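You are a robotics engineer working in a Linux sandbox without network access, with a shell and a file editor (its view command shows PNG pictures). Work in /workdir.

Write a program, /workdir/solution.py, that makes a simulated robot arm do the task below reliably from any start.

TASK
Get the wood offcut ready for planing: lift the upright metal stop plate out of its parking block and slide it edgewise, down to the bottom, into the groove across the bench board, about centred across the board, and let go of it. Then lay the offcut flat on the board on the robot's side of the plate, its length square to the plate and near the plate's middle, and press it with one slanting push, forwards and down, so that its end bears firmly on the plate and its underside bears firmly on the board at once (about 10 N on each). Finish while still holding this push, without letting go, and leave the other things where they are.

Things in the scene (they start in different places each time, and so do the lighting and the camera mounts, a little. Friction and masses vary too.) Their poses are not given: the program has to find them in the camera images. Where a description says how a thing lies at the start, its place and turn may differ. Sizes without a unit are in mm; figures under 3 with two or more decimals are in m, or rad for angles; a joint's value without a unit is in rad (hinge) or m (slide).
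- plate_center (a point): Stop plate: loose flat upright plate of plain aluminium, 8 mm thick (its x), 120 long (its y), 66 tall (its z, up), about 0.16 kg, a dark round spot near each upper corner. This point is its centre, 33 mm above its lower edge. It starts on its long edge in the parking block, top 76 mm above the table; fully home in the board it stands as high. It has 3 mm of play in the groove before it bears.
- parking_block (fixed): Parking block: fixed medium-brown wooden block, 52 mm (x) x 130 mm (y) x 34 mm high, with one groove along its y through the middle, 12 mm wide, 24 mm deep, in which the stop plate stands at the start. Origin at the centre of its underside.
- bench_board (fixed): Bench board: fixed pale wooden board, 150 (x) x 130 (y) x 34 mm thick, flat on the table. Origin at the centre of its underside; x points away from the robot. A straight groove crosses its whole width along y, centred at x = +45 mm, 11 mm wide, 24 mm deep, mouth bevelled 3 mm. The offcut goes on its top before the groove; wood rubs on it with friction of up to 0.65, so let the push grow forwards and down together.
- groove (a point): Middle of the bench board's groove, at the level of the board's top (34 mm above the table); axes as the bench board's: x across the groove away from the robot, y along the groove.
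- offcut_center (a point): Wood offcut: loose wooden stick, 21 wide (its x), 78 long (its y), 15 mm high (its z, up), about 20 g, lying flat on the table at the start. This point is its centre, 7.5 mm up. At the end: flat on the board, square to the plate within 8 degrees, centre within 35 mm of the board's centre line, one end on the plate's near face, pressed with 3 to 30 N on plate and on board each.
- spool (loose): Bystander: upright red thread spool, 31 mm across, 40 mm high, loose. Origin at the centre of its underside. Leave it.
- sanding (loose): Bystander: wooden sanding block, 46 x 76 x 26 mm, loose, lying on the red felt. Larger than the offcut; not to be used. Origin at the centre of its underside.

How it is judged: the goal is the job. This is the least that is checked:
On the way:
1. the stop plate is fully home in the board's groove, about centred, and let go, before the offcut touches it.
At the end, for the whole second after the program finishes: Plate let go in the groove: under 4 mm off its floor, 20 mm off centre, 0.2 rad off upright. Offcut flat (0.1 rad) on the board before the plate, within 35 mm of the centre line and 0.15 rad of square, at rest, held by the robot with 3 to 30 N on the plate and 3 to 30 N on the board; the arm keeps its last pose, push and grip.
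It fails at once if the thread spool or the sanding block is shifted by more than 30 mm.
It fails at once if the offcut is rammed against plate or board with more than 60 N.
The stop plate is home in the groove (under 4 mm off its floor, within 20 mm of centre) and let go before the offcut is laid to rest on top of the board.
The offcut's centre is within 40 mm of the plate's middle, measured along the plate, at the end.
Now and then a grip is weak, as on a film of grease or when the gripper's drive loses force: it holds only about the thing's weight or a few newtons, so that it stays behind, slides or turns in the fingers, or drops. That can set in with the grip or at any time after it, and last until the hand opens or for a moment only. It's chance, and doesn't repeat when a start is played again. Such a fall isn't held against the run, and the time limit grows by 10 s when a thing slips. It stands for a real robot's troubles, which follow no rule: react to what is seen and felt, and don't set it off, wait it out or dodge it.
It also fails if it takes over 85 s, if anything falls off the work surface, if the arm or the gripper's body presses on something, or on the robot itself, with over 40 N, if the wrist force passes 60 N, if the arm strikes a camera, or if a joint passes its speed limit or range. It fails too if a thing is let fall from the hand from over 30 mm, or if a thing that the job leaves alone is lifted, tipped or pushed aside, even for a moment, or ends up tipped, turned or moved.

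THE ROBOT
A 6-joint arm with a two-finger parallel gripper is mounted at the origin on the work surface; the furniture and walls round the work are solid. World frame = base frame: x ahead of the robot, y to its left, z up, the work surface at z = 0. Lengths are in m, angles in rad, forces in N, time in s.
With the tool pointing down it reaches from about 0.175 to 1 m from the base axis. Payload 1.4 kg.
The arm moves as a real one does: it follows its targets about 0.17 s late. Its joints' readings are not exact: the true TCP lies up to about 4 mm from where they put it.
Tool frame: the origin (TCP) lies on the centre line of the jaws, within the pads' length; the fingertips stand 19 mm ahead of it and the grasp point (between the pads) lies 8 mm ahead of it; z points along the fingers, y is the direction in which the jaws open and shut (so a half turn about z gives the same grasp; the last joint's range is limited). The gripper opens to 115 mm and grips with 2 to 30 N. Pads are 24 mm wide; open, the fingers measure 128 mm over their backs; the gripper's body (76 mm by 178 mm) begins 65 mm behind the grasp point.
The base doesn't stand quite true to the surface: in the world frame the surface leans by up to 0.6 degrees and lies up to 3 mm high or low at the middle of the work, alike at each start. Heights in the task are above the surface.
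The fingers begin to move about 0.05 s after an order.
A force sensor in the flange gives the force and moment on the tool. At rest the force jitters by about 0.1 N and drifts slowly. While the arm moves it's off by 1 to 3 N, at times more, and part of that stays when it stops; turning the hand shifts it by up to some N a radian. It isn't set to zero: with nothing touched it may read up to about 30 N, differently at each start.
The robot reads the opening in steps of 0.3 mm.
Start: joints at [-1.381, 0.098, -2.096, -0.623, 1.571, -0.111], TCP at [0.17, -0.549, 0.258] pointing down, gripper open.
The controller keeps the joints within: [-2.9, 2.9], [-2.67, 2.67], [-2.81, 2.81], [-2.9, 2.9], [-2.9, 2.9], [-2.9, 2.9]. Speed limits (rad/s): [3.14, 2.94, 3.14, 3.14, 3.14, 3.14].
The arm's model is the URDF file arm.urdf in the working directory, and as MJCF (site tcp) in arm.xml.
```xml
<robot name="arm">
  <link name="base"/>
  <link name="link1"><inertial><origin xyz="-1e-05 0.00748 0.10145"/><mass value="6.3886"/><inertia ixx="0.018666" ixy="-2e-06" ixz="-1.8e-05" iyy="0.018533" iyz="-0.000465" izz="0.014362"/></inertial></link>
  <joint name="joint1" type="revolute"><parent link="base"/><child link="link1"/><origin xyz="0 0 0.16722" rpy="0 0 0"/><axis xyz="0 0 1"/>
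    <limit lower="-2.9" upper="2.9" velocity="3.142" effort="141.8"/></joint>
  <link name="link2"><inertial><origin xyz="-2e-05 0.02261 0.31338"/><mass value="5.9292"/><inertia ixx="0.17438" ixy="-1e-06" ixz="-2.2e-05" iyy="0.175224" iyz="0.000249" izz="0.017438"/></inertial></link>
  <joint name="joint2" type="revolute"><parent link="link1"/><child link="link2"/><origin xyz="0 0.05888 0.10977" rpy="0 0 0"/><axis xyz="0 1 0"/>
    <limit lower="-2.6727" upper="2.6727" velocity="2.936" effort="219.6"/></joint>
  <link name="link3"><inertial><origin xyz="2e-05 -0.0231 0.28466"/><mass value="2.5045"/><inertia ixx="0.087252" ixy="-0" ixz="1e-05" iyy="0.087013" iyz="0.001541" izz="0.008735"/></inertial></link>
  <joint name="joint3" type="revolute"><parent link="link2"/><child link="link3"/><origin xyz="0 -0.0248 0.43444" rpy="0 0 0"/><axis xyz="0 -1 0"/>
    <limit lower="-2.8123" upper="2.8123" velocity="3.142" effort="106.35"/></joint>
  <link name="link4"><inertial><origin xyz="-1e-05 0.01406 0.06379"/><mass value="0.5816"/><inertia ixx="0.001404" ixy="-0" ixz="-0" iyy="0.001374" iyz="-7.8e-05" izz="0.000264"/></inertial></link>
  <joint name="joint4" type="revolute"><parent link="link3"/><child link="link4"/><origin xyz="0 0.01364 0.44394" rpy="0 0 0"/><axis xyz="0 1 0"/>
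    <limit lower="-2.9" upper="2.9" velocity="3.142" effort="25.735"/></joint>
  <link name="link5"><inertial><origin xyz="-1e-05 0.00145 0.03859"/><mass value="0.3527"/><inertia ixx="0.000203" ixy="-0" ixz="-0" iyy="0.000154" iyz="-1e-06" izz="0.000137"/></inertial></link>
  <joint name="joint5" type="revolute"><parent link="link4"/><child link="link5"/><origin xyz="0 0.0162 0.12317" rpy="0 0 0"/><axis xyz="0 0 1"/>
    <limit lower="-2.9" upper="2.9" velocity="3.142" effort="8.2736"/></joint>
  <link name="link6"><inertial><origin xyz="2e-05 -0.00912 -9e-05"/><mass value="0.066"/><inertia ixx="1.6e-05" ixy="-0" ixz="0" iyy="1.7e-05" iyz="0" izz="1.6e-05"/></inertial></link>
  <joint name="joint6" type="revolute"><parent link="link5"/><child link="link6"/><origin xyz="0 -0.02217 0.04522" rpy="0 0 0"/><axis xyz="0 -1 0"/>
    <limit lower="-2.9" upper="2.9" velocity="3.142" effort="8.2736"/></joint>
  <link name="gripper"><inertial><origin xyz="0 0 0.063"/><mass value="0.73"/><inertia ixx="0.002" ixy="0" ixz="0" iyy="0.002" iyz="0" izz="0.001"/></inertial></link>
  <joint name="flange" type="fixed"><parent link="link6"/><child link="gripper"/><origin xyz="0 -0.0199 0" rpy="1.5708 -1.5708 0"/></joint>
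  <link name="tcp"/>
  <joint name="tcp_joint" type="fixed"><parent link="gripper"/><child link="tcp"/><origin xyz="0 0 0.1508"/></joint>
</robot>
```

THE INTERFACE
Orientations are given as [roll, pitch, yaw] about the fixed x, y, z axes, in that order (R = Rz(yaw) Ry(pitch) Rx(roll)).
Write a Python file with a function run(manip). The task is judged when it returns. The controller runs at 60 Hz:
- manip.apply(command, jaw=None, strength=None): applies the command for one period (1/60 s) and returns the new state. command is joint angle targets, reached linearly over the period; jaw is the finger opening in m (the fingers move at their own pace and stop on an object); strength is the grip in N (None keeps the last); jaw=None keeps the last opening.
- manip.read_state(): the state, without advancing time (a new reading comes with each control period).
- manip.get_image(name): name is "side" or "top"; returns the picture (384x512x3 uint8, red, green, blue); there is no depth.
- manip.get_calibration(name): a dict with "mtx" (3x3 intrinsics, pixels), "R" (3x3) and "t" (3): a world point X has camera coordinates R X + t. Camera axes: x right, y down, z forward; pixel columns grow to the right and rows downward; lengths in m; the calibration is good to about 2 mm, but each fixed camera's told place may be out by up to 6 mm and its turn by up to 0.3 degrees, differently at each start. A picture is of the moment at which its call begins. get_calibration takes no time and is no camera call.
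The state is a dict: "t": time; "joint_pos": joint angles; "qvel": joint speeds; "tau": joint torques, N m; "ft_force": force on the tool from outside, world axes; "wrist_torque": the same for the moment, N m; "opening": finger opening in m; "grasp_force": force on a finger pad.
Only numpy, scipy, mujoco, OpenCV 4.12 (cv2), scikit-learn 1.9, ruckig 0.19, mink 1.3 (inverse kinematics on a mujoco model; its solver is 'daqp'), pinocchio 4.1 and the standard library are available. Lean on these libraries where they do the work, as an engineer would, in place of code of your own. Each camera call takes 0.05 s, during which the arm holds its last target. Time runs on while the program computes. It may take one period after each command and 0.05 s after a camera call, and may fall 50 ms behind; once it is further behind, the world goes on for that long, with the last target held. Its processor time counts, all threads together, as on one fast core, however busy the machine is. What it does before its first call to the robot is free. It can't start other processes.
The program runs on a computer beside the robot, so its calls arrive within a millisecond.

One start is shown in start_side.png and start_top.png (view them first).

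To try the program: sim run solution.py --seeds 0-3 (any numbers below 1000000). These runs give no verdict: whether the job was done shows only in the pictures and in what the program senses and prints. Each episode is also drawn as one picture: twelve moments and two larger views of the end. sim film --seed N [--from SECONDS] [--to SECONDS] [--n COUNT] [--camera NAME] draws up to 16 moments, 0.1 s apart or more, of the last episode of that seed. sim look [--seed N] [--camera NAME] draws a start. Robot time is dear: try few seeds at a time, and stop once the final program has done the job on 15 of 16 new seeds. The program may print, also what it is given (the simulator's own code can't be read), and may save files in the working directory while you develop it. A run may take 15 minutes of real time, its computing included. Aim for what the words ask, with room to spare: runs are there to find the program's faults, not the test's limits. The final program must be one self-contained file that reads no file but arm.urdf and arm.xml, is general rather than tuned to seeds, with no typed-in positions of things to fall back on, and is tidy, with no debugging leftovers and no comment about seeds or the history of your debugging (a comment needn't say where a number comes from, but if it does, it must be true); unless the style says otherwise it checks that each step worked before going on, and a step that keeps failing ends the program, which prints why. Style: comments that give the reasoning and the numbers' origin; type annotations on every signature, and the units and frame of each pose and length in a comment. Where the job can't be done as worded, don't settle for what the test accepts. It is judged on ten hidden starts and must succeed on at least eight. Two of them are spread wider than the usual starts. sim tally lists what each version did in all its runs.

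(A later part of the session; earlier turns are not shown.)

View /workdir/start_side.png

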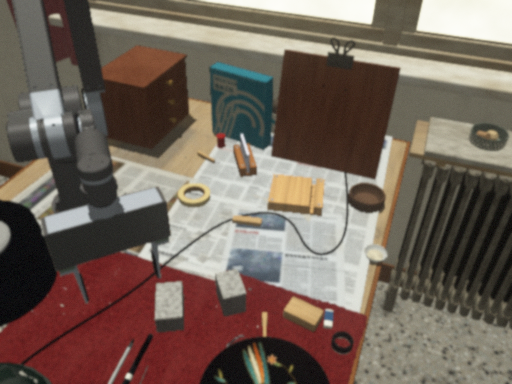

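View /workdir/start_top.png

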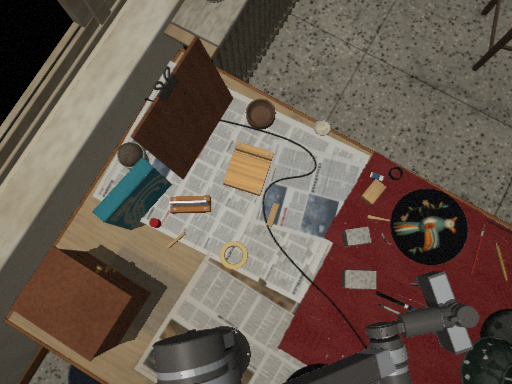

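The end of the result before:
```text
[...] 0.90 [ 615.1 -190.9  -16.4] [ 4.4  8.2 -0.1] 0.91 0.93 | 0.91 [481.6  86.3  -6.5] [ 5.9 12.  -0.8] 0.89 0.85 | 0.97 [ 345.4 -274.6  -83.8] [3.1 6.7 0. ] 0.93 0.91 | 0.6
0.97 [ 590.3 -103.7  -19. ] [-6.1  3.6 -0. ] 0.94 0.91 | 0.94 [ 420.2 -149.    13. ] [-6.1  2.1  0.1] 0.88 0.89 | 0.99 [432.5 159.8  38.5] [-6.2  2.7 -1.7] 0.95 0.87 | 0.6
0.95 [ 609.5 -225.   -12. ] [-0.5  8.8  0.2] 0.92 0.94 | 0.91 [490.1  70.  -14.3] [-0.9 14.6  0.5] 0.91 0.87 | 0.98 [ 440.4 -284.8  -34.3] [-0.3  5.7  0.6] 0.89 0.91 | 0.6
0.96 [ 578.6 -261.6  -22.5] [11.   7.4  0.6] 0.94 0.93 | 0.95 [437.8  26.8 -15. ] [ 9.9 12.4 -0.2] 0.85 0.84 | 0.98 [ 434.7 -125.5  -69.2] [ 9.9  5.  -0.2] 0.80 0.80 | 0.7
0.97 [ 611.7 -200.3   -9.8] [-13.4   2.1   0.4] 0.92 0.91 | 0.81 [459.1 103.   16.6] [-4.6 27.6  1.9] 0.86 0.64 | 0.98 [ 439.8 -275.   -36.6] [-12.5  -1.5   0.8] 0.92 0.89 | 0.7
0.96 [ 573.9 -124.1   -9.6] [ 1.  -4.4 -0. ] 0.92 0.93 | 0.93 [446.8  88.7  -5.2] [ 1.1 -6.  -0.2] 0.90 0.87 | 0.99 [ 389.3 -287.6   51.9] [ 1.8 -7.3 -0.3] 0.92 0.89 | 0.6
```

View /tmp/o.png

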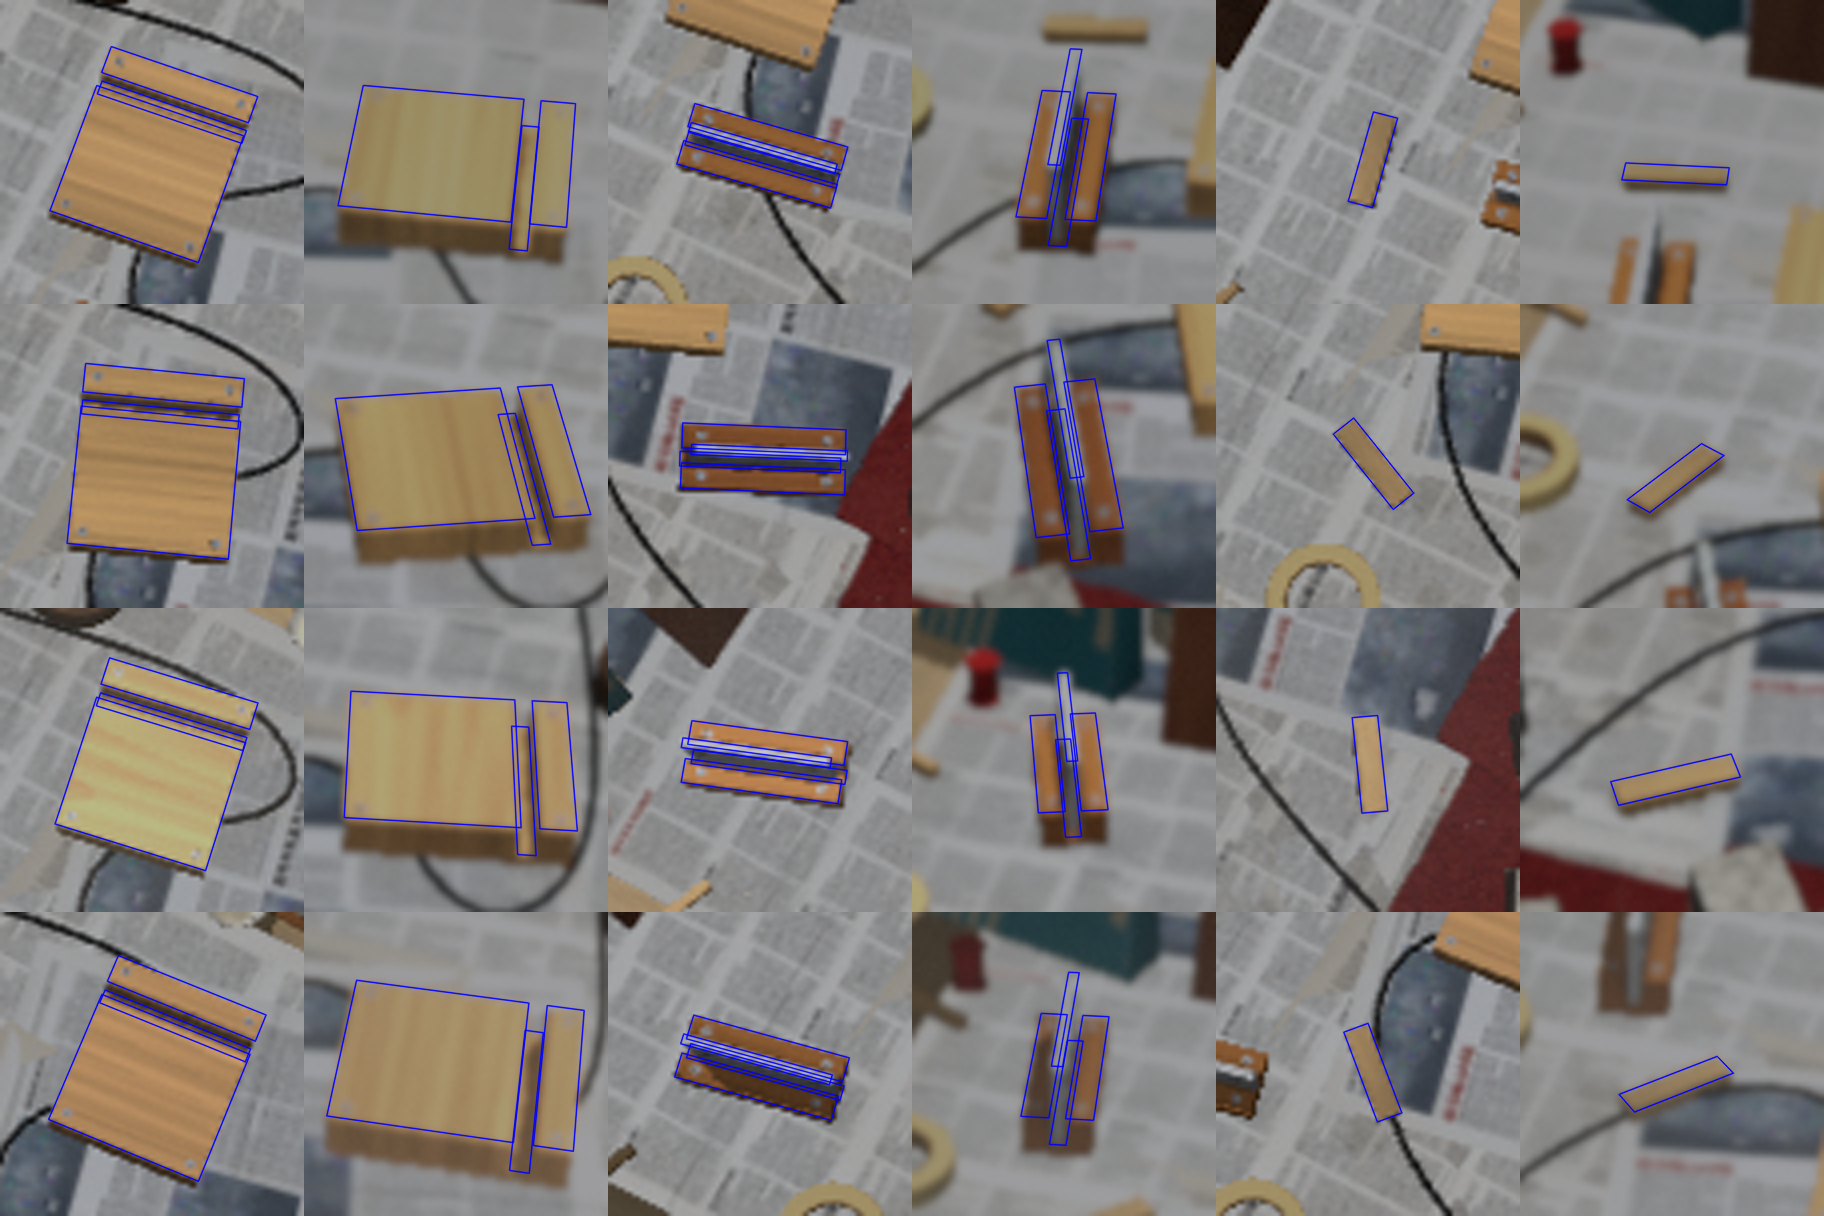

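```bash
cd /workdir; cat > dev/armlib.py <<'E'
import mujoco, mink, ruckig
DT=1/60;TIP=.019
class Arm:
    def __init__(s,manip):
        s.model=mujoco.MjModel.from_xml_path('arm.xml');s.data=mujoco.MjData(s.model)
        s.cfg=mink.Configuration(s.model);s.task=mink.FrameTask('tcp','site',1.,1.)
        s.m=manip;s.st=manip.read_state();s.cfg.update(np.array(s.st['joint_pos']));s.cmd=s.pose();s.log=[];s.tag=0
    def pose(s):
        s.data.qpos[:]=s.st['joint_pos'];mujoco.mj_kinematics(s.model,s.data)
        R=s.data.site_xmat[0].reshape(3,3);return np.r_[s.data.site_xpos[0]+R[:,2]*TIP,np.arctan2(R[1,0],R[0,0])]
    def step(s,p,jaw=None,strength=None):
        R=rot_z(p[3])@np.diag([1,-1,-1.])
        s.task.set_target(mink.SE3.from_rotation_and_translation(mink.SO3.from_matrix(R),p[:3]+[0,0,TIP]))
        for _ in range(2): s.cfg.integrate_inplace(mink.solve_ik(s.cfg,[s.task],1.,'daqp',1e-9),1.)
        s.cmd=p.copy();s.st=s.m.apply(s.cfg.q.copy(),jaw,strength)
        s.log.append(np.r_[s.st['t'],s.tag,p,s.pose(),s.st['ft_force'],s.st['wrist_torque'],s.st['opening'],s.st['grasp_force']])
    def wait(s,t,**k):
        for _ in range(int(t*60)):s.step(s.cmd,**k)
    def move(s,g,v=.4,a=1.):
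        i=ruckig.InputParameter(4);i.current_position=s.cmd;i.target_position=g
        i.max_velocity=[v]*3+[1.5];i.max_acceleration=[a]*3+[4];i.max_jerk=[a*8]*3+[30];i.synchronization=ruckig.Synchronization.Phase
        T=ruckig.Trajectory(4);ruckig.Ruckig(4).calculate(i,T)
        for t in np.arange(DT,T.duration+DT,DT):s.step(np.array(T.at_time(min(t,T.duration))[0]))
E
(sed '/^if __name__/,$d' dev/vis.py; cat dev/armlib.py; cat <<'E'
def run(manip):
    import pickle
    A=Arm(manip)
    V=[View(manip.get_image(n),manip.get_calibration(n),b) for n,b in(('top',.6),('side',1.1))]
    out=[]
    for size,slot,m in((BOARD,0,board_m),(BLOCK,.01,block_m)):
        sc,p=search(V[0],size,slot);a,_=fit(V[0],m,p,np.array([.001,.001,.01]));b,_=fit(V[1],m,a,np.array([.001,.001,.01]));out.append((a+b)/2);print(a,b)
    B,P=out
    F=lambda:np.array(A.st['ft_force'])
    A.tag=1;A.wait(.3);A.move(np.r_[B[:2],.15,B[2]]);A.tag=2;A.wait(1.5,jaw=0,strength=20)
    ims=[manip.get_image(n) for n in('top','side')]
    A.tag=3;A.move(np.r_[B[:2],.046,B[2]],.15,.6);A.wait(1);f0=F();A.tag=4
    while F()[2]-f0[2]<3 and A.cmd[2]>.02:A.step(A.cmd-[0,0,.005*DT,0])
    A.tag=5;A.wait(1.5);A.tag=6;A.move(A.cmd+[0,0,.06,0],.1);A.tag=7
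    A.move(np.r_[P[:2],.1,P[2]+np.pi/2]);A.wait(.8,jaw=.05);A.tag=8;A.move(np.r_[P[:2],.045,P[2]+np.pi/2],.1);A.wait(.6);A.tag=9
    A.wait(1.2,jaw=0,strength=4);A.tag=10;A.wait(.6,strength=30);A.tag=11
    n=np.array([np.cos(P[2]),np.sin(P[2]),0,0]);A.move(A.cmd+[0,0,.004,0],.02);A.wait(.5);
    f0=np.mean([r[10:13] for r in A.log if r[1]==8][-10:],0)
    for sg in(1,-1):
        A.tag+=1
        for _ in range(300):
            if -sg*(F()-f0)@n[:3]>5:break
            A.step(A.cmd+sg*n*.004*DT)
        A.wait(.5)
    ims+=[manip.get_image(n) for n in('top','side')]
    pickle.dump((np.array(A.log),ims,B,P),open('/workdir/data/exp1.pkl','wb'))
E
) > dev/exp1.py; sim run dev/exp1.py --seeds 0; python - <<'E'
import pickle,numpy as np
L,ims,B,P=pickle.load(open('/workdir/data/exp1.pkl','rb'));np.set_printoptions(precision=2,suppress=True,linewidth=200)
for i,r in enumerate(L):
    if i%(4 if r[1] in(4,5,9,10,12,13) else 10)==0:print('%.2f %d'%(r[0],r[1]),r[2:5]*1e3,(r[6:10]-r[2:6])*1e3,r[10:13]-L[0,10:13],r[13:16]-L[0,13:16],'%.1f %.1f'%(r[16]*1e3,r[17]))
E
```

```text
seed 0: ran (22.94 s, 0.53 s of it while the program computed)
  peaks (forces smoothed over 0.04 s; joint_speed as a share of its limit): {'wrist_N': 13.61, 'joint_speed': 0.5}
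  printed:
    [ 0.61184547 -0.27085048 -0.39819003] [ 0.60424314 -0.27038745 -0.39213061]
    [ 0.43687234 -0.23391709  0.15466276] [ 0.42991177 -0.23202853  0.15562878]
seed 0 drawn, picture: /workdir/pics/film_13_0.png
1 run
0.64 1 [ 170.22 -548.43  237.68] [ 0.  0. -0.  0.] [0. 0. 0.] [0. 0. 0.] 115.2 0.0
0.81 1 [ 170.22 -548.43  237.68] [-0.01  0.04 -0.01 -0.  ] [ 0.12 -0.09 -0.07] [0.   0.01 0.01] 115.2 0.0
0.97 1 [ 170.38 -548.33  237.64] [-0.2   0.06 -0.1  -0.34] [ 0.27  0.1  -0.15] [ 0.    0.01 -0.  ] 115.2 0.0
1.14 1 [ 182.75 -540.48  235.17] [-11.61  -7.4    2.33 -23.27] [-0.32 -0.   -0.3 ] [-0.01  0.05 -0.01] 115.2 0.0
1.31 1 [ 222.33 -515.36  227.24] [-35.65 -23.05   7.29 -71.74] [-2.93  0.03 -0.49] [-0.04  0.11 -0.  ] 115.2 0.0
1.48 1 [ 285.22 -475.46  214.65] [ -57.39  -37.11   11.76 -115.2 ] [-2.5  -0.01  0.05] [-0.05  0.13 -0.  ] 115.2 0.0
1.64 1 [ 351.88 -433.16  201.3 ] [ -62.94  -40.88   14.13 -126.53] [-2.36  0.2   1.75] [-0.06  0.1  -0.01] 115.2 0.0
1.81 1 [ 418.55 -390.86  187.95] [ -63.71  -40.96   14.2  -127.04] [-5.    0.6  -1.09] [-0.09  0.15 -0.01] 115.2 0.0
1.98 1 [ 485.22 -348.56  174.6 ] [ -64.31  -40.68   13.69 -126.69] [-6.01 -1.36 -0.17] [-0.12  0.19 -0.02] 115.2 0.0
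2.14 1 [ 549.46 -307.8   161.73] [ -62.09  -39.38   13.35 -122.41] [-8.34  0.08 -0.08] [-0.17  0.21 -0.05] 115.2 0.0
2.31 1 [ 592.3  -280.61  153.15] [-43.24 -27.25   9.14 -84.82] [-7.88 -0.45  0.97] [-0.21  0.18 -0.04] 115.2 0.0
2.48 1 [ 607.6  -270.9   150.09] [-17.12 -10.22   3.27 -33.45] [-9.08 -1.57 -0.68] [-0.23  0.19 -0.05] 115.2 0.0
2.64 2 [ 608.04 -270.62  150.  ] [-2.91 -0.99  0.22 -4.93] [-9.   -2.2  -0.56] [-0.25  0.21 -0.06] 113.2 0.0
2.81 2 [ 608.04 -270.62  150.  ] [-1.36 -0.65  0.84 -2.12] [-9.74 -2.41 -0.58] [-0.28  0.26 -0.06] 90.0 0.0
2.98 2 [ 608.04 -270.62  150.  ] [-0.66 -0.8   0.94 -1.6 ] [-9.61 -2.42 -0.37] [-0.25  0.25 -0.06] 63.8 0.0
3.14 2 [ 608.04 -270.62  150.  ] [-0.35 -0.36  0.23 -0.75] [-9.16 -2.54 -0.57] [-0.28  0.24 -0.06] 37.3 0.0
3.31 2 [ 608.04 -270.62  150.  ] [-0.13 -0.09  0.03 -0.24] [-9.27 -2.55 -0.54] [-0.27  0.24 -0.06] 10.8 0.0
3.48 2 [ 608.04 -270.62  150.  ] [-0.03 -0.01  0.03 -0.05] [-9.46 -2.5  -0.22] [-0.27  0.24 -0.05] 0.3 0.0
3.64 2 [ 608.04 -270.62  150.  ] [-0.01  0.01  0.01 -0.01] [-9.56 -2.56 -0.37] [-0.28  0.25 -0.06] 0.3 0.0
3.81 2 [ 608.04 -270.62  150.  ] [-0.    0.01  0.   -0.  ] [-9.74 -2.5  -0.6 ] [-0.27  0.25 -0.06] 0.3 0.0
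3.98 2 [ 608.04 -270.62  150.  ] [ 0.    0.01 -0.   -0.  ] [-9.48 -2.53 -0.26] [-0.27  0.25 -0.06] 0.3 0.0
4.24 3 [ 608.04 -270.62  149.54] [ 0.    0.    0.46 -0.  ] [-9.71 -2.43 -0.11] [-0.27  0.25 -0.05] 0.3 0.0
4.41 3 [ 608.04 -270.62  139.06] [ 0.26 -0.13  9.97  0.  ] [-10.03  -1.98  -0.3 ] [-0.26  0.26 -0.06] 0.3 0.0
4.58 3 [ 608.04 -270.62  115.63] [ 1.19 -0.66 22.77  0.07] [-9.3  -2.07 -0.03] [-0.26  0.24 -0.06] 0.3 0.0
4.74 3 [ 608.04 -270.62   90.63] [-0.16  0.1  22.58  0.06] [-9.26 -2.96  0.11] [-0.27  0.24 -0.05] 0.3 0.0
4.91 3 [ 608.04 -270.62   65.77] [-0.52  0.3  21.77  0.06] [-8.75 -2.51  0.16] [-0.27  0.24 -0.06] 0.3 0.0
5.08 3 [ 608.04 -270.62   48.78] [-0.68  0.39 14.51  0.06] [-9.47 -3.05 -0.72] [-0.27  0.24 -0.06] 0.3 0.0
5.24 3 [ 608.04 -270.62   46.  ] [-1.18  0.67  1.67  0.06] [-9.12 -2.52 -0.38] [-0.26  0.23 -0.06] 0.3 0.0
5.41 3 [ 608.04 -270.62   46.  ] [-0.48  0.28  0.1   0.06] [-9.42 -1.89 -0.19] [-0.26  0.24 -0.05] 0.3 0.0
5.58 3 [ 608.04 -270.62   46.  ] [ 0.03 -0.01  0.53  0.06] [-9.34 -2.22 -0.46] [-0.26  0.24 -0.06] 0.3 0.0
5.74 3 [ 608.04 -270.62   46.  ] [ 0.14 -0.07  0.62  0.06] [-9.29 -2.25 -0.23] [-0.26  0.24 -0.07] 0.3 0.0
5.91 3 [ 608.04 -270.62   46.  ] [ 0.18 -0.09  0.65  0.06] [-9.48 -2.14 -0.4 ] [-0.26  0.24 -0.06] 0.3 0.0
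6.08 3 [ 608.04 -270.62   46.  ] [ 0.12 -0.06  0.41  0.06] [-9.49 -2.06 -0.28] [-0.25  0.25 -0.06] 0.3 0.0
6.24 3 [ 608.04 -270.62   46.  ] [ 0.03 -0.01  0.09  0.06] [-9.48 -1.87 -0.59] [-0.27  0.24 -0.06] 0.3 0.0
6.28 4 [ 608.04 -270.62   45.83] [ 0.02 -0.01  0.23  0.06] [-9.32 -2.08 -0.41] [-0.26  0.24 -0.05] 0.3 0.0
6.34 4 [ 608.04 -270.62   45.5 ] [0.01 0.   0.52 0.07] [-9.2  -2.08 -0.56] [-0.26  0.24 -0.05] 0.3 0.0
6.41 4 [ 608.04 -270.62   45.17] [ 0.02 -0.    0.74  0.07] [-9.19 -2.09 -0.4 ] [-0.26  0.24 -0.05] 0.3 0.0
6.47 4 [ 608.04 -270.62   44.83] [ 0.01 -0.    0.81  0.06] [-9.48 -1.79 -0.03] [-0.25  0.24 -0.05] 0.3 0.0
6.54 4 [ 608.04 -270.62   44.5 ] [0.01 0.   0.8  0.06] [-9.5  -2.21 -0.17] [-0.26  0.24 -0.05] 0.3 0.0
6.61 4 [ 608.04 -270.62   44.17] [0.01 0.   0.78 0.06] [-9.37 -2.02 -0.32] [-0.25  0.24 -0.05] 0.3 0.0
6.67 4 [ 608.04 -270.62   43.83] [0.   0.01 0.75 0.06] [-9.52 -1.89  0.09] [-0.25  0.25 -0.05] 0.3 0.0
6.74 4 [ 608.04 -270.62   43.5 ] [-0.01  0.01  0.73  0.06] [-9.52 -1.81 -0.1 ] [-0.25  0.24 -0.05] 0.3 0.0
6.81 4 [ 608.04 -270.62   43.17] [-0.01  0.02  0.74  0.07] [-9.53 -2.16 -0.26] [-0.25  0.25 -0.06] 0.3 0.0
6.88 4 [ 608.04 -270.62   42.83] [-0.01  0.01  0.76  0.07] [-9.65 -1.92 -0.15] [-0.24  0.25 -0.05] 0.3 0.0
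6.94 4 [ 608.04 -270.62   42.5 ] [-0.    0.01  0.77  0.06] [-9.64 -1.8   0.  ] [-0.25  0.24 -0.05] 0.3 0.0
7.01 4 [ 608.04 -270.62   42.17] [0.   0.   0.78 0.06] [-9.71 -2.11 -0.  ] [-0.26  0.25 -0.05] 0.3 0.0
7.08 4 [ 608.04 -270.62   41.83] [0.01 0.   0.79 0.06] [-9.65 -1.99 -0.02] [-0.26  0.24 -0.05] 0.3 0.0
7.14 4 [ 608.04 -270.62   41.5 ] [0.   0.01 0.79 0.06] [-9.67 -1.83  0.31] [-0.24  0.25 -0.05] 0.3 0.0
7.21 4 [ 608.04 -270.62   41.17] [0.   0.01 0.79 0.06] [-9.68 -1.82  0.03] [-0.25  0.25 -0.05] 0.3 0.0
7.28 4 [ 608.04 -270.62   40.83] [0.   0.01 0.79 0.07] [-9.27 -1.87 -0.3 ] [-0.26  0.23 -0.05] 0.3 0.0
7.34 4 [ 608.04 -270.62   40.5 ] [0.   0.01 0.79 0.06] [-9.25 -2.33 -0.17] [-0.26  0.24 -0.05] 0.3 0.0
7.41 4 [ 608.04 -270.62   40.17] [0.   0.   0.79 0.06] [-9.51 -2.23  0.  ] [-0.26  0.25 -0.07] 0.3 0.0
7.47 4 [ 608.04 -270.62   39.83] [0.01 0.   0.79 0.06] [-9.09 -2.27 -0.33] [-0.27  0.23 -0.06] 0.3 0.0
7.54 4 [ 608.04 -270.62   39.5 ] [0.01 0.   0.79 0.06] [-8.92 -1.7  -0.03] [-0.26  0.23 -0.06] 0.3 0.0
7.61 4 [ 608.04 -270.62   39.17] [0.   0.01 0.79 0.06] [-8.99 -2.   -0.18] [-0.26  0.22 -0.05] 0.3 0.0
7.67 4 [ 608.04 -270.62   38.83] [0.   0.01 0.79 0.06] [-9.11 -1.92 -0.1 ] [-0.25  0.23 -0.06] 0.3 0.0
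7.74 4 [ 608.04 -270.62   38.5 ] [0.   0.01 0.79 0.06] [-9.01 -1.76 -0.15] [-0.24  0.22 -0.06] 0.3 0.0
7.81 4 [ 608.04 -270.62   38.17] [0.   0.01 0.79 0.07] [-8.8  -1.9  -0.32] [-0.24  0.21 -0.05] 0.3 0.0
7.88 4 [ 608.04 -270.62   37.83] [0.01 0.01 0.79 0.07] [-8.84 -1.74 -0.08] [-0.25  0.23 -0.06] 0.3 0.0
7.94 4 [ 608.04 -270.62   37.5 ] [0.   0.01 0.79 0.06] [-8.98 -1.88  0.  ] [-0.26  0.22 -0.05] 0.3 0.0
8.01 4 [ 608.04 -270.62   37.17] [0.01 0.01 0.79 0.06] [-9.19 -2.15  0.14] [-0.26  0.23 -0.05] 0.3 0.0
8.07 4 [ 608.04 -270.62   36.83] [0.01 0.   0.79 0.06] [-8.8  -1.71  0.04] [-0.25  0.22 -0.06] 0.3 0.0
8.14 4 [ 608.04 -270.62   36.5 ] [0.   0.01 0.79 0.06] [-9.12 -1.99  0.31] [-0.25  0.22 -0.05] 0.3 0.0
8.21 4 [ 608.04 -270.62   36.17] [0.   0.   0.79 0.06] [-9.33 -1.99  0.44] [-0.26  0.23 -0.05] 0.3 0.0
8.28 4 [ 608.04 -270.62   35.83] [0.01 0.   0.8  0.06] [-9.18 -2.09  0.21] [-0.26  0.24 -0.06] 0.3 0.0
8.34 4 [ 608.04 -270.62   35.5 ] [0.   0.01 0.79 0.06] [-9.53 -2.3   0.82] [-0.26  0.23 -0.05] 0.3 0.0
8.41 4 [ 608.04 -270.62   35.17] [0.   0.   0.79 0.06] [-9.64 -2.34  0.45] [-0.26  0.25 -0.05] 0.3 0.0
8.47 4 [ 608.04 -270.62   34.83] [0.   0.01 0.79 0.06] [-9.39 -2.4   0.52] [-0.26  0.23 -0.05] 0.3 0.0
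8.54 4 [ 608.04 -270.62   34.5 ] [ 0.    0.01  0.79 -0.01] [-9.23 -2.07  0.33] [-0.25  0.24 -0.05] 0.3 0.0
8.61 4 [ 608.04 -270.62   34.17] [ 0.    0.    0.79 -0.01] [-9.39 -2.46  0.1 ] [-0.26  0.23 -0.06] 0.3 0.0
8.68 4 [ 608.04 -270.62   33.83] [ 0.    0.01  0.79 -0.01] [-9.45 -2.4   0.05] [-0.26  0.24 -0.06] 0.3 0.0
8.74 4 [ 608.04 -270.62   33.5 ] [ 0.01  0.01  0.79 -0.  ] [-9.36 -2.29  0.28] [-0.26  0.23 -0.06] 0.3 0.0
8.81 4 [ 608.04 -270.62   33.17] [ 0.    0.01  0.79 -0.01] [-9.29 -2.26  0.14] [-0.26  0.24 -0.06] 0.3 0.0
8.88 4 [ 608.04 -270.62   32.83] [ 0.    0.01  0.79 -0.01] [-9.41 -2.25 -0.12] [-0.25  0.24 -0.05] 0.3 0.0
8.94 4 [ 608.04 -270.62   32.5 ] [ 0.    0.01  0.79 -0.01] [-9.5  -2.33  0.14] [-0.25  0.25 -0.05] 0.3 0.0
9.01 4 [ 608.04 -270.62   32.17] [ 0.    0.    0.79 -0.01] [-9.62 -2.38  0.36] [-0.26  0.24 -0.06] 0.3 0.0
9.07 4 [ 608.04 -270.62   31.83] [ 0.    0.    0.79 -0.01] [-9.73 -2.65  0.26] [-0.28  0.25 -0.05] 0.3 0.0
9.14 4 [ 608.04 -270.62   31.5 ] [ 0.    0.01  0.79 -0.01] [-9.6  -2.28  0.33] [-0.27  0.24 -0.06] 0.3 0.0
9.21 5 [ 608.04 -270.62   31.25] [ 0.05 -0.02  0.82 -0.  ] [-13.85  -0.48   6.49] [ 0.17  1.06 -0.05] 0.3 3.2
9.28 5 [ 608.04 -270.62   31.25] [ 0.06 -0.03  0.8   0.  ] [-16.29   1.35   9.71] [ 0.45  1.56 -0.05] 0.3 4.6
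9.34 5 [ 608.04 -270.62   31.25] [ 0.07 -0.03  0.8   0.  ] [-16.41   1.38   9.36] [ 0.47  1.6  -0.05] 0.3 4.5
9.41 5 [ 608.04 -270.62   31.25] [ 0.08 -0.03  0.8   0.01] [-16.72   1.47   9.46] [ 0.49  1.63 -0.04] 0.3 4.5
9.47 5 [ 608.04 -270.62   31.25] [ 0.08 -0.04  0.79  0.01] [-17.36   1.89  10.59] [ 0.58  1.8  -0.04] 0.3 5.1
9.54 5 [ 608.04 -270.62   31.25] [ 0.08 -0.04  0.79  0.01] [-17.48   1.83  10.46] [ 0.58  1.8  -0.05] 0.3 5.1
9.61 5 [ 608.04 -270.62   31.25] [ 0.08 -0.04  0.79  0.  ] [-17.42   1.76  10.51] [ 0.57  1.8  -0.04] 0.3 5.1
9.68 5 [ 608.04 -270.62   31.25] [ 0.08 -0.04  0.8   0.01] [-17.65   1.63  10.53] [ 0.57  1.79 -0.04] 0.3 5.1
9.74 5 [ 608.04 -270.62   31.25] [ 0.08 -0.03  0.79  0.01] [-17.84   1.84  10.57] [ 0.57  1.79 -0.04] 0.3 5.1
9.81 5 [ 608.04 -270.62   31.25] [ 0.08 -0.04  0.79  0.01] [-17.58   1.66  10.6 ] [ 0.57  1.79 -0.05] 0.3 5.1
9.88 5 [ 608.04 -270.62   31.25] [ 0.08 -0.04  0.79  0.01] [-17.51   1.85  10.49] [ 0.57  1.79 -0.05] 0.3 5.1
9.94 5 [ 608.04 -270.62   31.25] [ 0.08 -0.04  0.79  0.  ] [-17.38   1.81  10.47] [ 0.57  1.79 -0.04] 0.3 5.1
10.01 5 [ 608.04 -270.62   31.25] [ 0.08 -0.03  0.79  0.01] [-17.5    1.71  10.64] [ 0.58  1.8  -0.04] 0.3 5.1
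10.07 5 [ 608.04 -270.62   31.25] [ 0.08 -0.04  0.8   0.01] [-17.71   1.68  10.76] [ 0.58  1.8  -0.05] 0.3 5.1
10.14 5 [ 608.04 -270.62   31.25] [ 0.08 -0.03  0.79  0.01] [-17.68   1.82  10.63] [ 0.57  1.8  -0.04] 0.3 5.1
10.21 5 [ 608.04 -270.62   31.25] [ 0.08 -0.04  0.8   0.01] [-17.47   1.79  10.48] [ 0.57  1.8  -0.05] 0.3 5.1
10.28 5 [ 608.04 -270.62   31.25] [ 0.08 -0.04  0.79  0.01] [-17.46   1.64  10.66] [ 0.58  1.79 -0.04] 0.3 5.1
10.34 5 [ 608.04 -270.62   31.25] [ 0.08 -0.04  0.8   0.01] [-17.47   1.72  10.55] [ 0.57  1.79 -0.05] 0.3 5.1
10.41 5 [ 608.04 -270.62   31.25] [ 0.08 -0.03  0.79  0.  ] [-17.63   1.72  10.58] [ 0.58  1.8  -0.05] 0.3 5.1
10.47 5 [ 608.04 -270.62   31.25] [ 0.08 -0.04  0.79  0.01] [-17.49   1.55  10.68] [ 0.57  1.8  -0.05] 0.3 5.1
10.54 5 [ 608.04 -270.62   31.25] [ 0.08 -0.03  0.79  0.01] [-17.42   1.79  10.59] [ 0.58  1.79 -0.04] 0.3 5.1
10.61 5 [ 608.04 -270.62   31.25] [ 0.08 -0.04  0.79  0.01] [-17.6    1.65  10.48] [ 0.57  1.8  -0.04] 0.3 5.1
10.68 5 [ 608.04 -270.62   31.25] [ 0.08 -0.03  0.79  0.01] [-17.56   1.82  10.63] [ 0.58  1.8  -0.05] 0.3 5.1
10.74 6 [ 608.04 -270.62   31.42] [ 0.08 -0.04  0.63  0.01] [-17.48   1.63  10.62] [ 0.58  1.81 -0.04] 0.3 5.1
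10.91 6 [ 608.04 -270.62   41.74] [ 0.04 -0.02 -9.53 -0.01] [-9.08 -2.5   0.05] [-0.25  0.24 -0.06] 0.3 0.1
11.07 6 [ 608.04 -270.62   58.4 ] [ -0.23   0.13 -17.1   -0.01] [-9.77 -2.13 -1.92] [-0.27  0.26 -0.05] 0.3 0.0
11.24 6 [ 608.04 -270.62   75.07] [  0.62  -0.35 -14.83  -0.01] [-9.67 -2.07 -0.92] [-0.28  0.25 -0.06] 0.3 0.0
11.41 6 [ 608.04 -270.62   89.62] [  0.38  -0.21 -12.81  -0.01] [-8.96 -2.92 -1.62] [-0.26  0.25 -0.06] 0.3 0.0
11.57 7 [ 607.99 -270.61   91.25] [ 0.17 -0.07 -2.03 -0.63] [-9.18 -2.17 -0.38] [-0.26  0.25 -0.05] 0.3 0.0
11.74 7 [ 604.1  -269.77   91.45] [  3.74  -0.73  -0.51 -41.57] [-9.02 -2.94 -0.63] [-0.28  0.23 -0.06] 0.3 0.0
11.91 7 [ 591.29 -267.01   92.09] [  11.95   -1.68   -1.8  -132.48] [-8.68 -2.92  0.09] [-0.29  0.21 -0.07] 0.3 0.0
12.07 7 [ 571.51 -262.74   93.08] [  18.58   -2.96   -2.22 -212.69] [-10.19  -3.8   -0.46] [-0.36  0.2  -0.08] 0.3 0.0
12.24 7 [ 550.92 -258.31   94.11] [  19.83   -3.2    -2.14 -234.66] [-12.    -5.69  -0.43] [-0.44  0.23 -0.09] 0.3 0.0
12.41 7 [ 530.34 -253.87   95.14] [  19.97   -3.29   -1.92 -238.35] [-13.62  -8.27  -0.94] [-0.55  0.19 -0.1 ] 0.3 0.0
12.57 7 [ 509.75 -249.43   96.17] [  20.01   -3.35   -1.84 -238.91] [-12.91 -10.7   -0.36] [-0.63  0.14 -0.1 ] 0.3 0.0
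12.74 7 [ 489.17 -244.99   97.21] [  20.02   -3.4    -1.78 -238.99] [-12.58 -14.87   0.33] [-0.69  0.05 -0.12] 0.3 0.0
12.91 7 [ 468.58 -240.56   98.24] [  20.03   -3.44   -1.72 -238.99] [-11.26 -17.44  -0.76] [-0.75 -0.03 -0.11] 0.3 0.0
13.07 7 [ 449.03 -236.34   99.22] [  19.02   -3.26   -1.61 -227.06] [ -8.55 -19.    -0.29] [-0.77 -0.13 -0.11] 0.3 0.0
13.24 7 [ 436.82 -233.71   99.83] [  12.39   -1.75   -1.23 -153.12] [ -8.08 -20.74  -1.05] [-0.78 -0.18 -0.1 ] 0.3 0.0
13.41 7 [ 433.42 -232.98  100.  ] [  4.13   0.06  -0.63 -56.25] [ -6.33 -21.    -0.39] [-0.74 -0.23 -0.1 ] 0.3 0.0
13.57 7 [ 433.39 -232.97  100.  ] [ 0.72  0.59 -0.3  -9.3 ] [ -5.46 -21.9   -0.58] [-0.76 -0.29 -0.09] 5.7 0.0
13.74 7 [ 433.39 -232.97  100.  ] [ 0.46  0.17 -0.22 -0.85] [ -5.06 -22.01  -0.45] [-0.76 -0.3  -0.08] 30.6 0.0
13.91 7 [ 433.39 -232.97  100.  ] [ 0.12  0.11 -0.24  0.09] [ -5.36 -21.67  -0.13] [-0.75 -0.3  -0.1 ] 48.8 0.0
14.07 7 [ 433.39 -232.97  100.  ] [ 0.06  0.01 -0.05  0.07] [ -5.41 -21.52  -0.37] [-0.74 -0.29 -0.09] 50.1 0.0
14.24 7 [ 433.39 -232.97  100.  ] [ 0.02 -0.01 -0.01  0.02] [ -5.47 -21.45  -0.21] [-0.75 -0.28 -0.09] 50.1 0.0
14.41 8 [ 433.39 -232.97   95.65] [ 0.09 -0.07  4.43 -0.  ] [ -5.51 -21.61  -0.31] [-0.76 -0.29 -0.09] 50.1 0.0
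14.57 8 [ 433.39 -232.97   79.51] [ 1.19 -0.86 16.44 -0.  ] [ -5.72 -21.9    0.74] [-0.76 -0.27 -0.1 ] 50.1 0.0
14.74 8 [ 433.39 -232.97   62.85] [-0.02  0.01 15.45 -0.  ] [ -5.87 -22.08  -0.1 ] [-0.75 -0.27 -0.1 ] 50.1 0.0
14.91 8 [ 433.39 -232.97   47.51] [-0.55  0.39 13.12 -0.01] [ -6.42 -22.3   -0.51] [-0.77 -0.28 -0.09] 50.1 0.0
15.07 8 [ 433.39 -232.97   45.  ] [-1.56  1.12  1.2  -0.02] [ -6.13 -21.71   0.16] [-0.76 -0.27 -0.09] 50.1 0.0
15.24 8 [ 433.39 -232.97   45.  ] [-0.76  0.54 -0.61 -0.01] [ -5.65 -21.51  -0.08] [-0.76 -0.27 -0.1 ] 50.1 0.0
15.41 8 [ 433.39 -232.97   45.  ] [ 0.04 -0.04  0.24  0.  ] [ -6.03 -21.94  -0.22] [-0.76 -0.27 -0.09] 50.1 0.0
15.57 8 [ 433.39 -232.97   45.  ] [ 0.09 -0.07  0.31  0.  ] [ -6.17 -21.92  -0.22] [-0.76 -0.27 -0.09] 50.1 0.0
15.68 9 [ 433.39 -232.97   45.  ] [ 0.09 -0.07  0.31 -0.  ] [ -5.9  -21.87  -0.35] [-0.76 -0.27 -0.09] 50.1 0.0
15.74 9 [ 433.39 -232.97   45.  ] [ 0.1  -0.07  0.31  0.  ] [ -6.02 -21.82  -0.5 ] [-0.76 -0.27 -0.09] 46.6 0.0
15.81 9 [ 433.39 -232.97   45.  ] [ 0.1  -0.07  0.32  0.  ] [ -6.08 -22.05  -0.49] [-0.76 -0.28 -0.09] 37.6 0.0
15.88 9 [ 433.39 -232.97   45.  ] [ 0.1  -0.07  0.31  0.  ] [ -6.08 -21.85  -0.3 ] [-0.76 -0.27 -0.1 ] 27.8 0.0
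15.94 9 [ 433.39 -232.97   45.  ] [ 0.1  -0.07  0.32 -0.  ] [ -6.06 -21.64  -0.52] [-0.75 -0.27 -0.1 ] 17.2 0.0
16.01 9 [ 433.39 -232.97   45.  ] [ 0.08 -0.09  0.31  0.06] [ -5.31 -21.58  -1.2 ] [-0.78 -0.46 -0.15] 8.0 4.3
16.07 9 [ 433.39 -232.97   45.  ] [ 0.06 -0.1   0.3   0.13] [ -6.15 -21.73  -0.98] [-0.75 -0.26 -0.1 ] 8.0 4.0
16.14 9 [ 433.39 -232.97   45.  ] [ 0.06 -0.09  0.3   0.13] [ -5.96 -21.67  -1.1 ] [-0.74 -0.26 -0.1 ] 8.0 4.0
16.21 9 [ 433.39 -232.97   45.  ] [ 0.06 -0.1   0.3   0.12] [ -6.23 -21.74  -1.18] [-0.74 -0.25 -0.09] 8.0 4.0
16.27 9 [ 433.39 -232.97   45.  ] [ 0.06 -0.1   0.3   0.12] [ -6.11 -21.72  -1.01] [-0.74 -0.25 -0.09] 8.0 4.0
16.34 9 [ 433.39 -232.97   45.  ] [ 0.07 -0.1   0.29  0.13] [ -6.24 -21.61   0.04] [-0.7 -0.2 -0.1] 8.0 4.0
16.41 9 [ 433.39 -232.97   45.  ] [ 0.11 -0.12  0.29  0.13] [ -6.54 -21.56   0.5 ] [-0.71 -0.18 -0.09] 8.0 4.0
16.48 9 [ 433.39 -232.97   45.  ] [ 0.15 -0.16  0.29  0.13] [ -6.43 -21.24   0.78] [-0.7  -0.17 -0.08] 8.0 4.0
16.54 9 [ 433.39 -232.97   45.  ] [ 0.19 -0.18  0.28  0.13] [ -6.59 -21.41   1.27] [-0.69 -0.13 -0.1 ] 8.0 4.0
16.61 9 [ 433.39 -232.97   45.  ] [ 0.21 -0.19  0.28  0.14] [ -6.52 -21.19   1.51] [-0.68 -0.1  -0.09] 8.0 4.0
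16.68 9 [ 433.39 -232.97   45.  ] [ 0.23 -0.2   0.28  0.13] [ -6.74 -21.17   2.06] [-0.66 -0.09 -0.08] 8.0 4.0
16.74 9 [ 433.39 -232.97   45.  ] [ 0.24 -0.21  0.28  0.13] [ -6.85 -21.22   2.23] [-0.65 -0.07 -0.08] 8.0 4.0
16.81 9 [ 433.39 -232.97   45.  ] [ 0.25 -0.21  0.28  0.14] [ -7.15 -20.87   2.29] [-0.65 -0.05 -0.08] 8.0 4.0
16.88 10 [ 433.39 -232.97   45.  ] [ 0.27 -0.22  0.28  0.14] [ -6.97 -20.88   2.61] [-0.63 -0.03 -0.06] 8.0 30.0
16.94 10 [ 433.39 -232.97   45.  ] [ 0.28 -0.22  0.28  0.14] [ -7.37 -20.94   2.99] [-0.62  0.01 -0.07] 8.0 30.0
17.01 10 [ 433.39 -232.97   45.  ] [ 0.28 -0.22  0.28  0.15] [ -7.13 -20.93   3.13] [-0.61  0.01 -0.07] 8.0 30.0
17.07 10 [ 433.39 -232.97   45.  ] [ 0.28 -0.23  0.28  0.15] [ -7.27 -20.76   3.1 ] [-0.62  0.   -0.06] 8.0 30.0
17.14 10 [ 433.39 -232.97   45.  ] [ 0.29 -0.23  0.28  0.14] [ -7.2  -20.72   3.46] [-0.6   0.03 -0.06] 8.0 30.0
17.21 10 [ 433.39 -232.97   45.  ] [ 0.29 -0.23  0.27  0.15] [ -7.12 -20.82   3.29] [-0.59  0.03 -0.07] 8.0 30.0
17.27 10 [ 433.39 -232.97   45.  ] [ 0.29 -0.23  0.27  0.15] [ -7.25 -20.72   3.34] [-0.6   0.03 -0.06] 8.0 30.0
17.34 10 [ 433.39 -232.97   45.  ] [ 0.29 -0.23  0.28  0.15] [ -7.18 -20.84   3.46] [-0.6   0.03 -0.06] 8.0 30.0
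17.41 10 [ 433.39 -232.97   45.  ] [ 0.29 -0.22  0.27  0.15] [ -7.06 -20.84   3.3 ] [-0.59  0.02 -0.06] 8.0 30.0
17.57 11 [ 433.39 -232.97   46.67] [ 0.29 -0.23 -1.39  0.14] [ -7.45 -21.     3.44] [-0.6   0.03 -0.06] 8.0 30.0
17.74 11 [ 433.39 -232.97   49.  ] [-0.38  0.29 -3.31  0.02] [ -6.7  -21.32  -2.53] [-0.73 -0.24 -0.09] 8.0 30.0
17.91 11 [ 433.39 -232.97   49.  ] [ 0.28 -0.2  -0.26  0.05] [ -6.41 -21.44  -2.85] [-0.78 -0.16 -0.06] 8.0 30.0
18.07 11 [ 433.39 -232.97   49.  ] [ 0.11 -0.06 -0.02 -0.05] [ -5.46 -21.42  -2.27] [-0.75 -0.28 -0.1 ] 8.0 30.0
18.24 11 [ 433.39 -232.97   49.  ] [ 0.04 -0.   -0.08 -0.05] [ -5.61 -21.67  -2.63] [-0.75 -0.28 -0.09] 8.0 30.0
18.27 12 [ 433.52 -232.95   49.  ] [-0.11 -0.02 -0.09 -0.04] [ -5.67 -21.54  -2.55] [-0.75 -0.28 -0.1 ] 8.0 30.0
18.34 12 [ 433.79 -232.91   49.  ] [-0.38 -0.05 -0.1  -0.04] [ -5.52 -21.8   -2.52] [-0.76 -0.28 -0.09] 8.0 30.0
18.41 12 [ 434.05 -232.87   49.  ] [-0.67 -0.07 -0.12 -0.27] [ -5.52 -21.72  -2.33] [-0.76 -0.29 -0.09] 8.0 30.0
18.48 12 [ 434.31 -232.83   49.  ] [-0.97 -0.09 -0.16 -0.55] [ -5.42 -21.72  -2.29] [-0.76 -0.28 -0.1 ] 8.0 30.0
18.54 12 [ 434.58 -232.79   49.  ] [-1.27 -0.1  -0.2  -0.88] [ -5.55 -21.63  -2.14] [-0.75 -0.28 -0.09] 8.0 30.0
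18.61 12 [ 434.84 -232.75   49.  ] [-1.39 -0.2  -0.13 -1.17] [ -5.87 -21.74  -2.36] [-0.76 -0.28 -0.09] 8.0 30.0
18.68 12 [ 435.1 -232.7   49. ] [-1.39 -0.34 -0.02 -0.9 ] [ -6.99 -21.51  -2.41] [-0.76  0.03 -0.01] 8.0 30.0
18.74 12 [ 435.37 -232.66   49.  ] [-1.49 -0.35 -0.   -0.61] [ -8.58 -21.97  -2.39] [-0.82  0.28  0.06] 8.0 30.0
18.81 12 [ 435.63 -232.62   49.  ] [-1.59 -0.36  0.01 -0.35] [ -9.52 -22.16  -1.96] [-0.92  0.55  0.14] 8.0 30.0
18.88 12 [ 435.89 -232.58   49.  ] [-1.66 -0.38 -0.05 -0.15] [-11.01 -22.87  -1.67] [-0.97  0.84  0.22] 8.0 30.1
18.94 12 [ 436.03 -232.56   49.  ] [-1.63 -0.34 -0.21 -0.01] [-11.48 -23.35  -1.35] [-1.    1.01  0.28] 8.0 30.1
19.01 12 [ 436.03 -232.56   49.  ] [-1.54 -0.28 -0.38  0.09] [-12.21 -23.48  -1.67] [-1.04  1.09  0.3 ] 8.0 30.1
19.07 12 [ 436.03 -232.56   49.  ] [-1.5  -0.24 -0.47  0.12] [-12.13 -23.85  -1.43] [-1.05  1.12  0.31] 8.0 30.1
19.14 12 [ 436.03 -232.56   49.  ] [-1.49 -0.22 -0.51  0.09] [-12.36 -23.65  -1.44] [-1.06  1.14  0.32] 8.0 30.1
19.21 12 [ 436.03 -232.56   49.  ] [-1.48 -0.22 -0.51  0.07] [-12.29 -23.57  -1.49] [-1.05  1.14  0.31] 8.0 30.1
19.27 12 [ 436.03 -232.56   49.  ] [-1.48 -0.22 -0.51  0.05] [-12.34 -23.49  -1.26] [-1.06  1.14  0.31] 8.0 30.1
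19.34 12 [ 436.03 -232.56   49.  ] [-1.48 -0.22 -0.51  0.04] [-12.27 -23.42  -1.39] [-1.05  1.15  0.32] 8.0 30.1
19.41 12 [ 436.03 -232.56   49.  ] [-1.48 -0.22 -0.51  0.03] [-12.36 -23.46  -1.2 ] [-1.06  1.15  0.32] 8.0 30.1
19.48 13 [ 435.76 -232.6    49.  ] [-1.22 -0.18 -0.51  0.03] [-12.29 -23.56  -1.57] [-1.05  1.14  0.32] 8.0 30.1
19.54 13 [ 435.5  -232.64   49.  ] [-0.96 -0.14 -0.51  0.03] [-12.29 -23.66  -1.25] [-1.06  1.15  0.32] 8.0 30.1
19.61 13 [ 435.24 -232.68   49.  ] [-0.69 -0.1  -0.51  0.03] [-12.24 -23.45  -1.44] [-1.06  1.15  0.32] 8.0 30.1
19.68 13 [ 434.97 -232.73   49.  ] [-0.43 -0.06 -0.51  0.03] [-12.27 -23.64  -1.42] [-1.05  1.14  0.32] 8.0 30.1
19.74 13 [ 434.71 -232.77   49.  ] [-0.17 -0.01 -0.51  0.25] [-12.33 -23.62  -1.26] [-1.07  1.13  0.31] 8.0 30.1
19.81 13 [ 434.45 -232.81   49.  ] [ 0.    0.1  -0.57  0.52] [-11.45 -23.73  -1.76] [-1.12  1.02  0.29] 8.0 30.1
19.88 13 [ 434.18 -232.85   49.  ] [ 0.1   0.27 -0.67  0.69] [-11.15 -23.59  -2.03] [-1.09  0.83  0.23] 8.0 30.1
19.94 13 [ 433.92 -232.89   49.  ] [ 0.26  0.33 -0.69  0.74] [-10.23 -23.24  -1.91] [-1.07  0.69  0.19] 8.0 30.1
20.01 13 [ 433.66 -232.93   49.  ] [ 0.46  0.4  -0.7   0.81] [ -9.92 -23.05  -2.36] [-1.06  0.62  0.16] 8.0 30.0
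20.07 13 [ 433.39 -232.97   49.  ] [ 0.6   0.48 -0.7   0.67] [ -8.98 -22.5   -2.53] [-1.01  0.47  0.12] 8.0 30.0
20.14 13 [ 433.13 -233.01   49.  ] [ 0.72  0.57 -0.61  0.48] [ -8.4  -22.21  -2.62] [-0.89  0.3   0.06] 8.0 30.0
20.21 13 [ 432.87 -233.06   49.  ] [ 0.89  0.56 -0.39  0.36] [ -7.74 -21.6   -2.6 ] [-0.81  0.15  0.02] 8.0 30.0
20.27 13 [ 432.6 -233.1   49. ] [ 1.08  0.42 -0.1   0.24] [ -7.   -21.99  -2.71] [-0.78  0.02 -0.01] 8.0 30.0
20.34 13 [ 432.34 -233.14   49.  ] [1.26 0.26 0.17 0.12] [ -6.26 -21.96  -2.38] [-0.77 -0.12 -0.06] 8.0 30.0
20.41 13 [ 432.07 -233.18   49.  ] [1.46 0.08 0.41 0.03] [ -6.04 -21.6   -1.57] [-0.77 -0.23 -0.07] 8.0 13.7
20.48 13 [ 431.81 -233.22   49.  ] [ 1.53 -0.03  0.55 -0.01] [ -5.24 -21.73  -1.86] [-0.75 -0.31 -0.1 ] 8.0 30.0
20.54 13 [ 431.55 -233.26   49.  ] [ 1.47 -0.04  0.54 -0.  ] [ -5.01 -21.78  -0.91] [-0.75 -0.35 -0.09] 8.0 30.0
20.61 13 [ 431.28 -233.3    49.  ] [ 1.42 -0.06  0.54 -0.01] [ -4.76 -21.52  -0.5 ] [-0.74 -0.37 -0.09] 8.0 30.0
20.68 13 [ 431.02 -233.34   49.  ] [ 1.36 -0.1   0.54 -0.01] [ -4.65 -21.56  -0.21] [-0.73 -0.39 -0.1 ] 8.0 30.0
20.74 13 [ 430.76 -233.38   49.  ] [ 1.31 -0.13  0.54 -0.02] [ -4.94 -21.48   0.43] [-0.72 -0.4  -0.1 ] 8.0 30.0
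20.81 13 [ 430.49 -233.43   49.  ] [ 1.28 -0.16  0.53 -0.01] [ -5.07 -21.44   1.23] [-0.7  -0.41 -0.11] 8.0 30.0
20.88 13 [ 430.23 -233.47   49.  ] [ 1.28 -0.17  0.53  0.06] [ -4.16 -21.62   1.4 ] [-0.7  -0.54 -0.07] 8.0 30.0
20.94 13 [ 429.97 -233.51   49.  ] [ 1.35 -0.14  0.54  0.48] [ -2.75 -21.65  -0.06] [-0.69 -0.89  0.04] 8.0 30.0
21.01 13 [ 429.7  -233.55   49.  ] [ 1.49 -0.1   0.55  0.77] [ -1.64 -21.47  -0.7 ] [-0.73 -1.13  0.11] 8.0 30.0
21.07 13 [ 429.57 -233.57   49.  ] [ 1.49 -0.08  0.56  0.99] [ -0.13 -21.59  -1.23] [-0.74 -1.37  0.17] 8.0 30.0
21.14 13 [ 429.57 -233.57   49.  ] [ 1.35 -0.05  0.57  1.19] [  0.51 -21.55  -1.56] [-0.74 -1.58  0.22] 8.0 30.1
21.21 13 [ 429.57 -233.57   49.  ] [ 1.27 -0.02  0.58  1.35] [  0.91 -21.64  -2.  ] [-0.74 -1.65  0.24] 8.0 30.1
21.27 13 [ 429.57 -233.57   49.  ] [ 1.24 -0.01  0.58  1.44] [  1.19 -21.51  -2.07] [-0.76 -1.69  0.25] 8.0 30.1
21.34 13 [ 429.57 -233.57   49.  ] [ 1.24 -0.01  0.58  1.48] [  1.14 -21.67  -2.16] [-0.75 -1.69  0.25] 8.0 30.1
21.41 13 [ 429.57 -233.57   49.  ] [ 1.24 -0.01  0.58  1.5 ] [  0.9  -21.33  -1.93] [-0.75 -1.69  0.25] 8.0 30.1
21.48 13 [ 429.57 -233.57   49.  ] [ 1.24 -0.01  0.58  1.52] [  1.11 -21.52  -2.07] [-0.76 -1.69  0.26] 8.0 30.1
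21.54 13 [ 429.57 -233.57   49.  ] [ 1.24 -0.01  0.58  1.52] [  1.12 -21.66  -2.13] [-0.76 -1.69  0.26] 8.0 30.1
```

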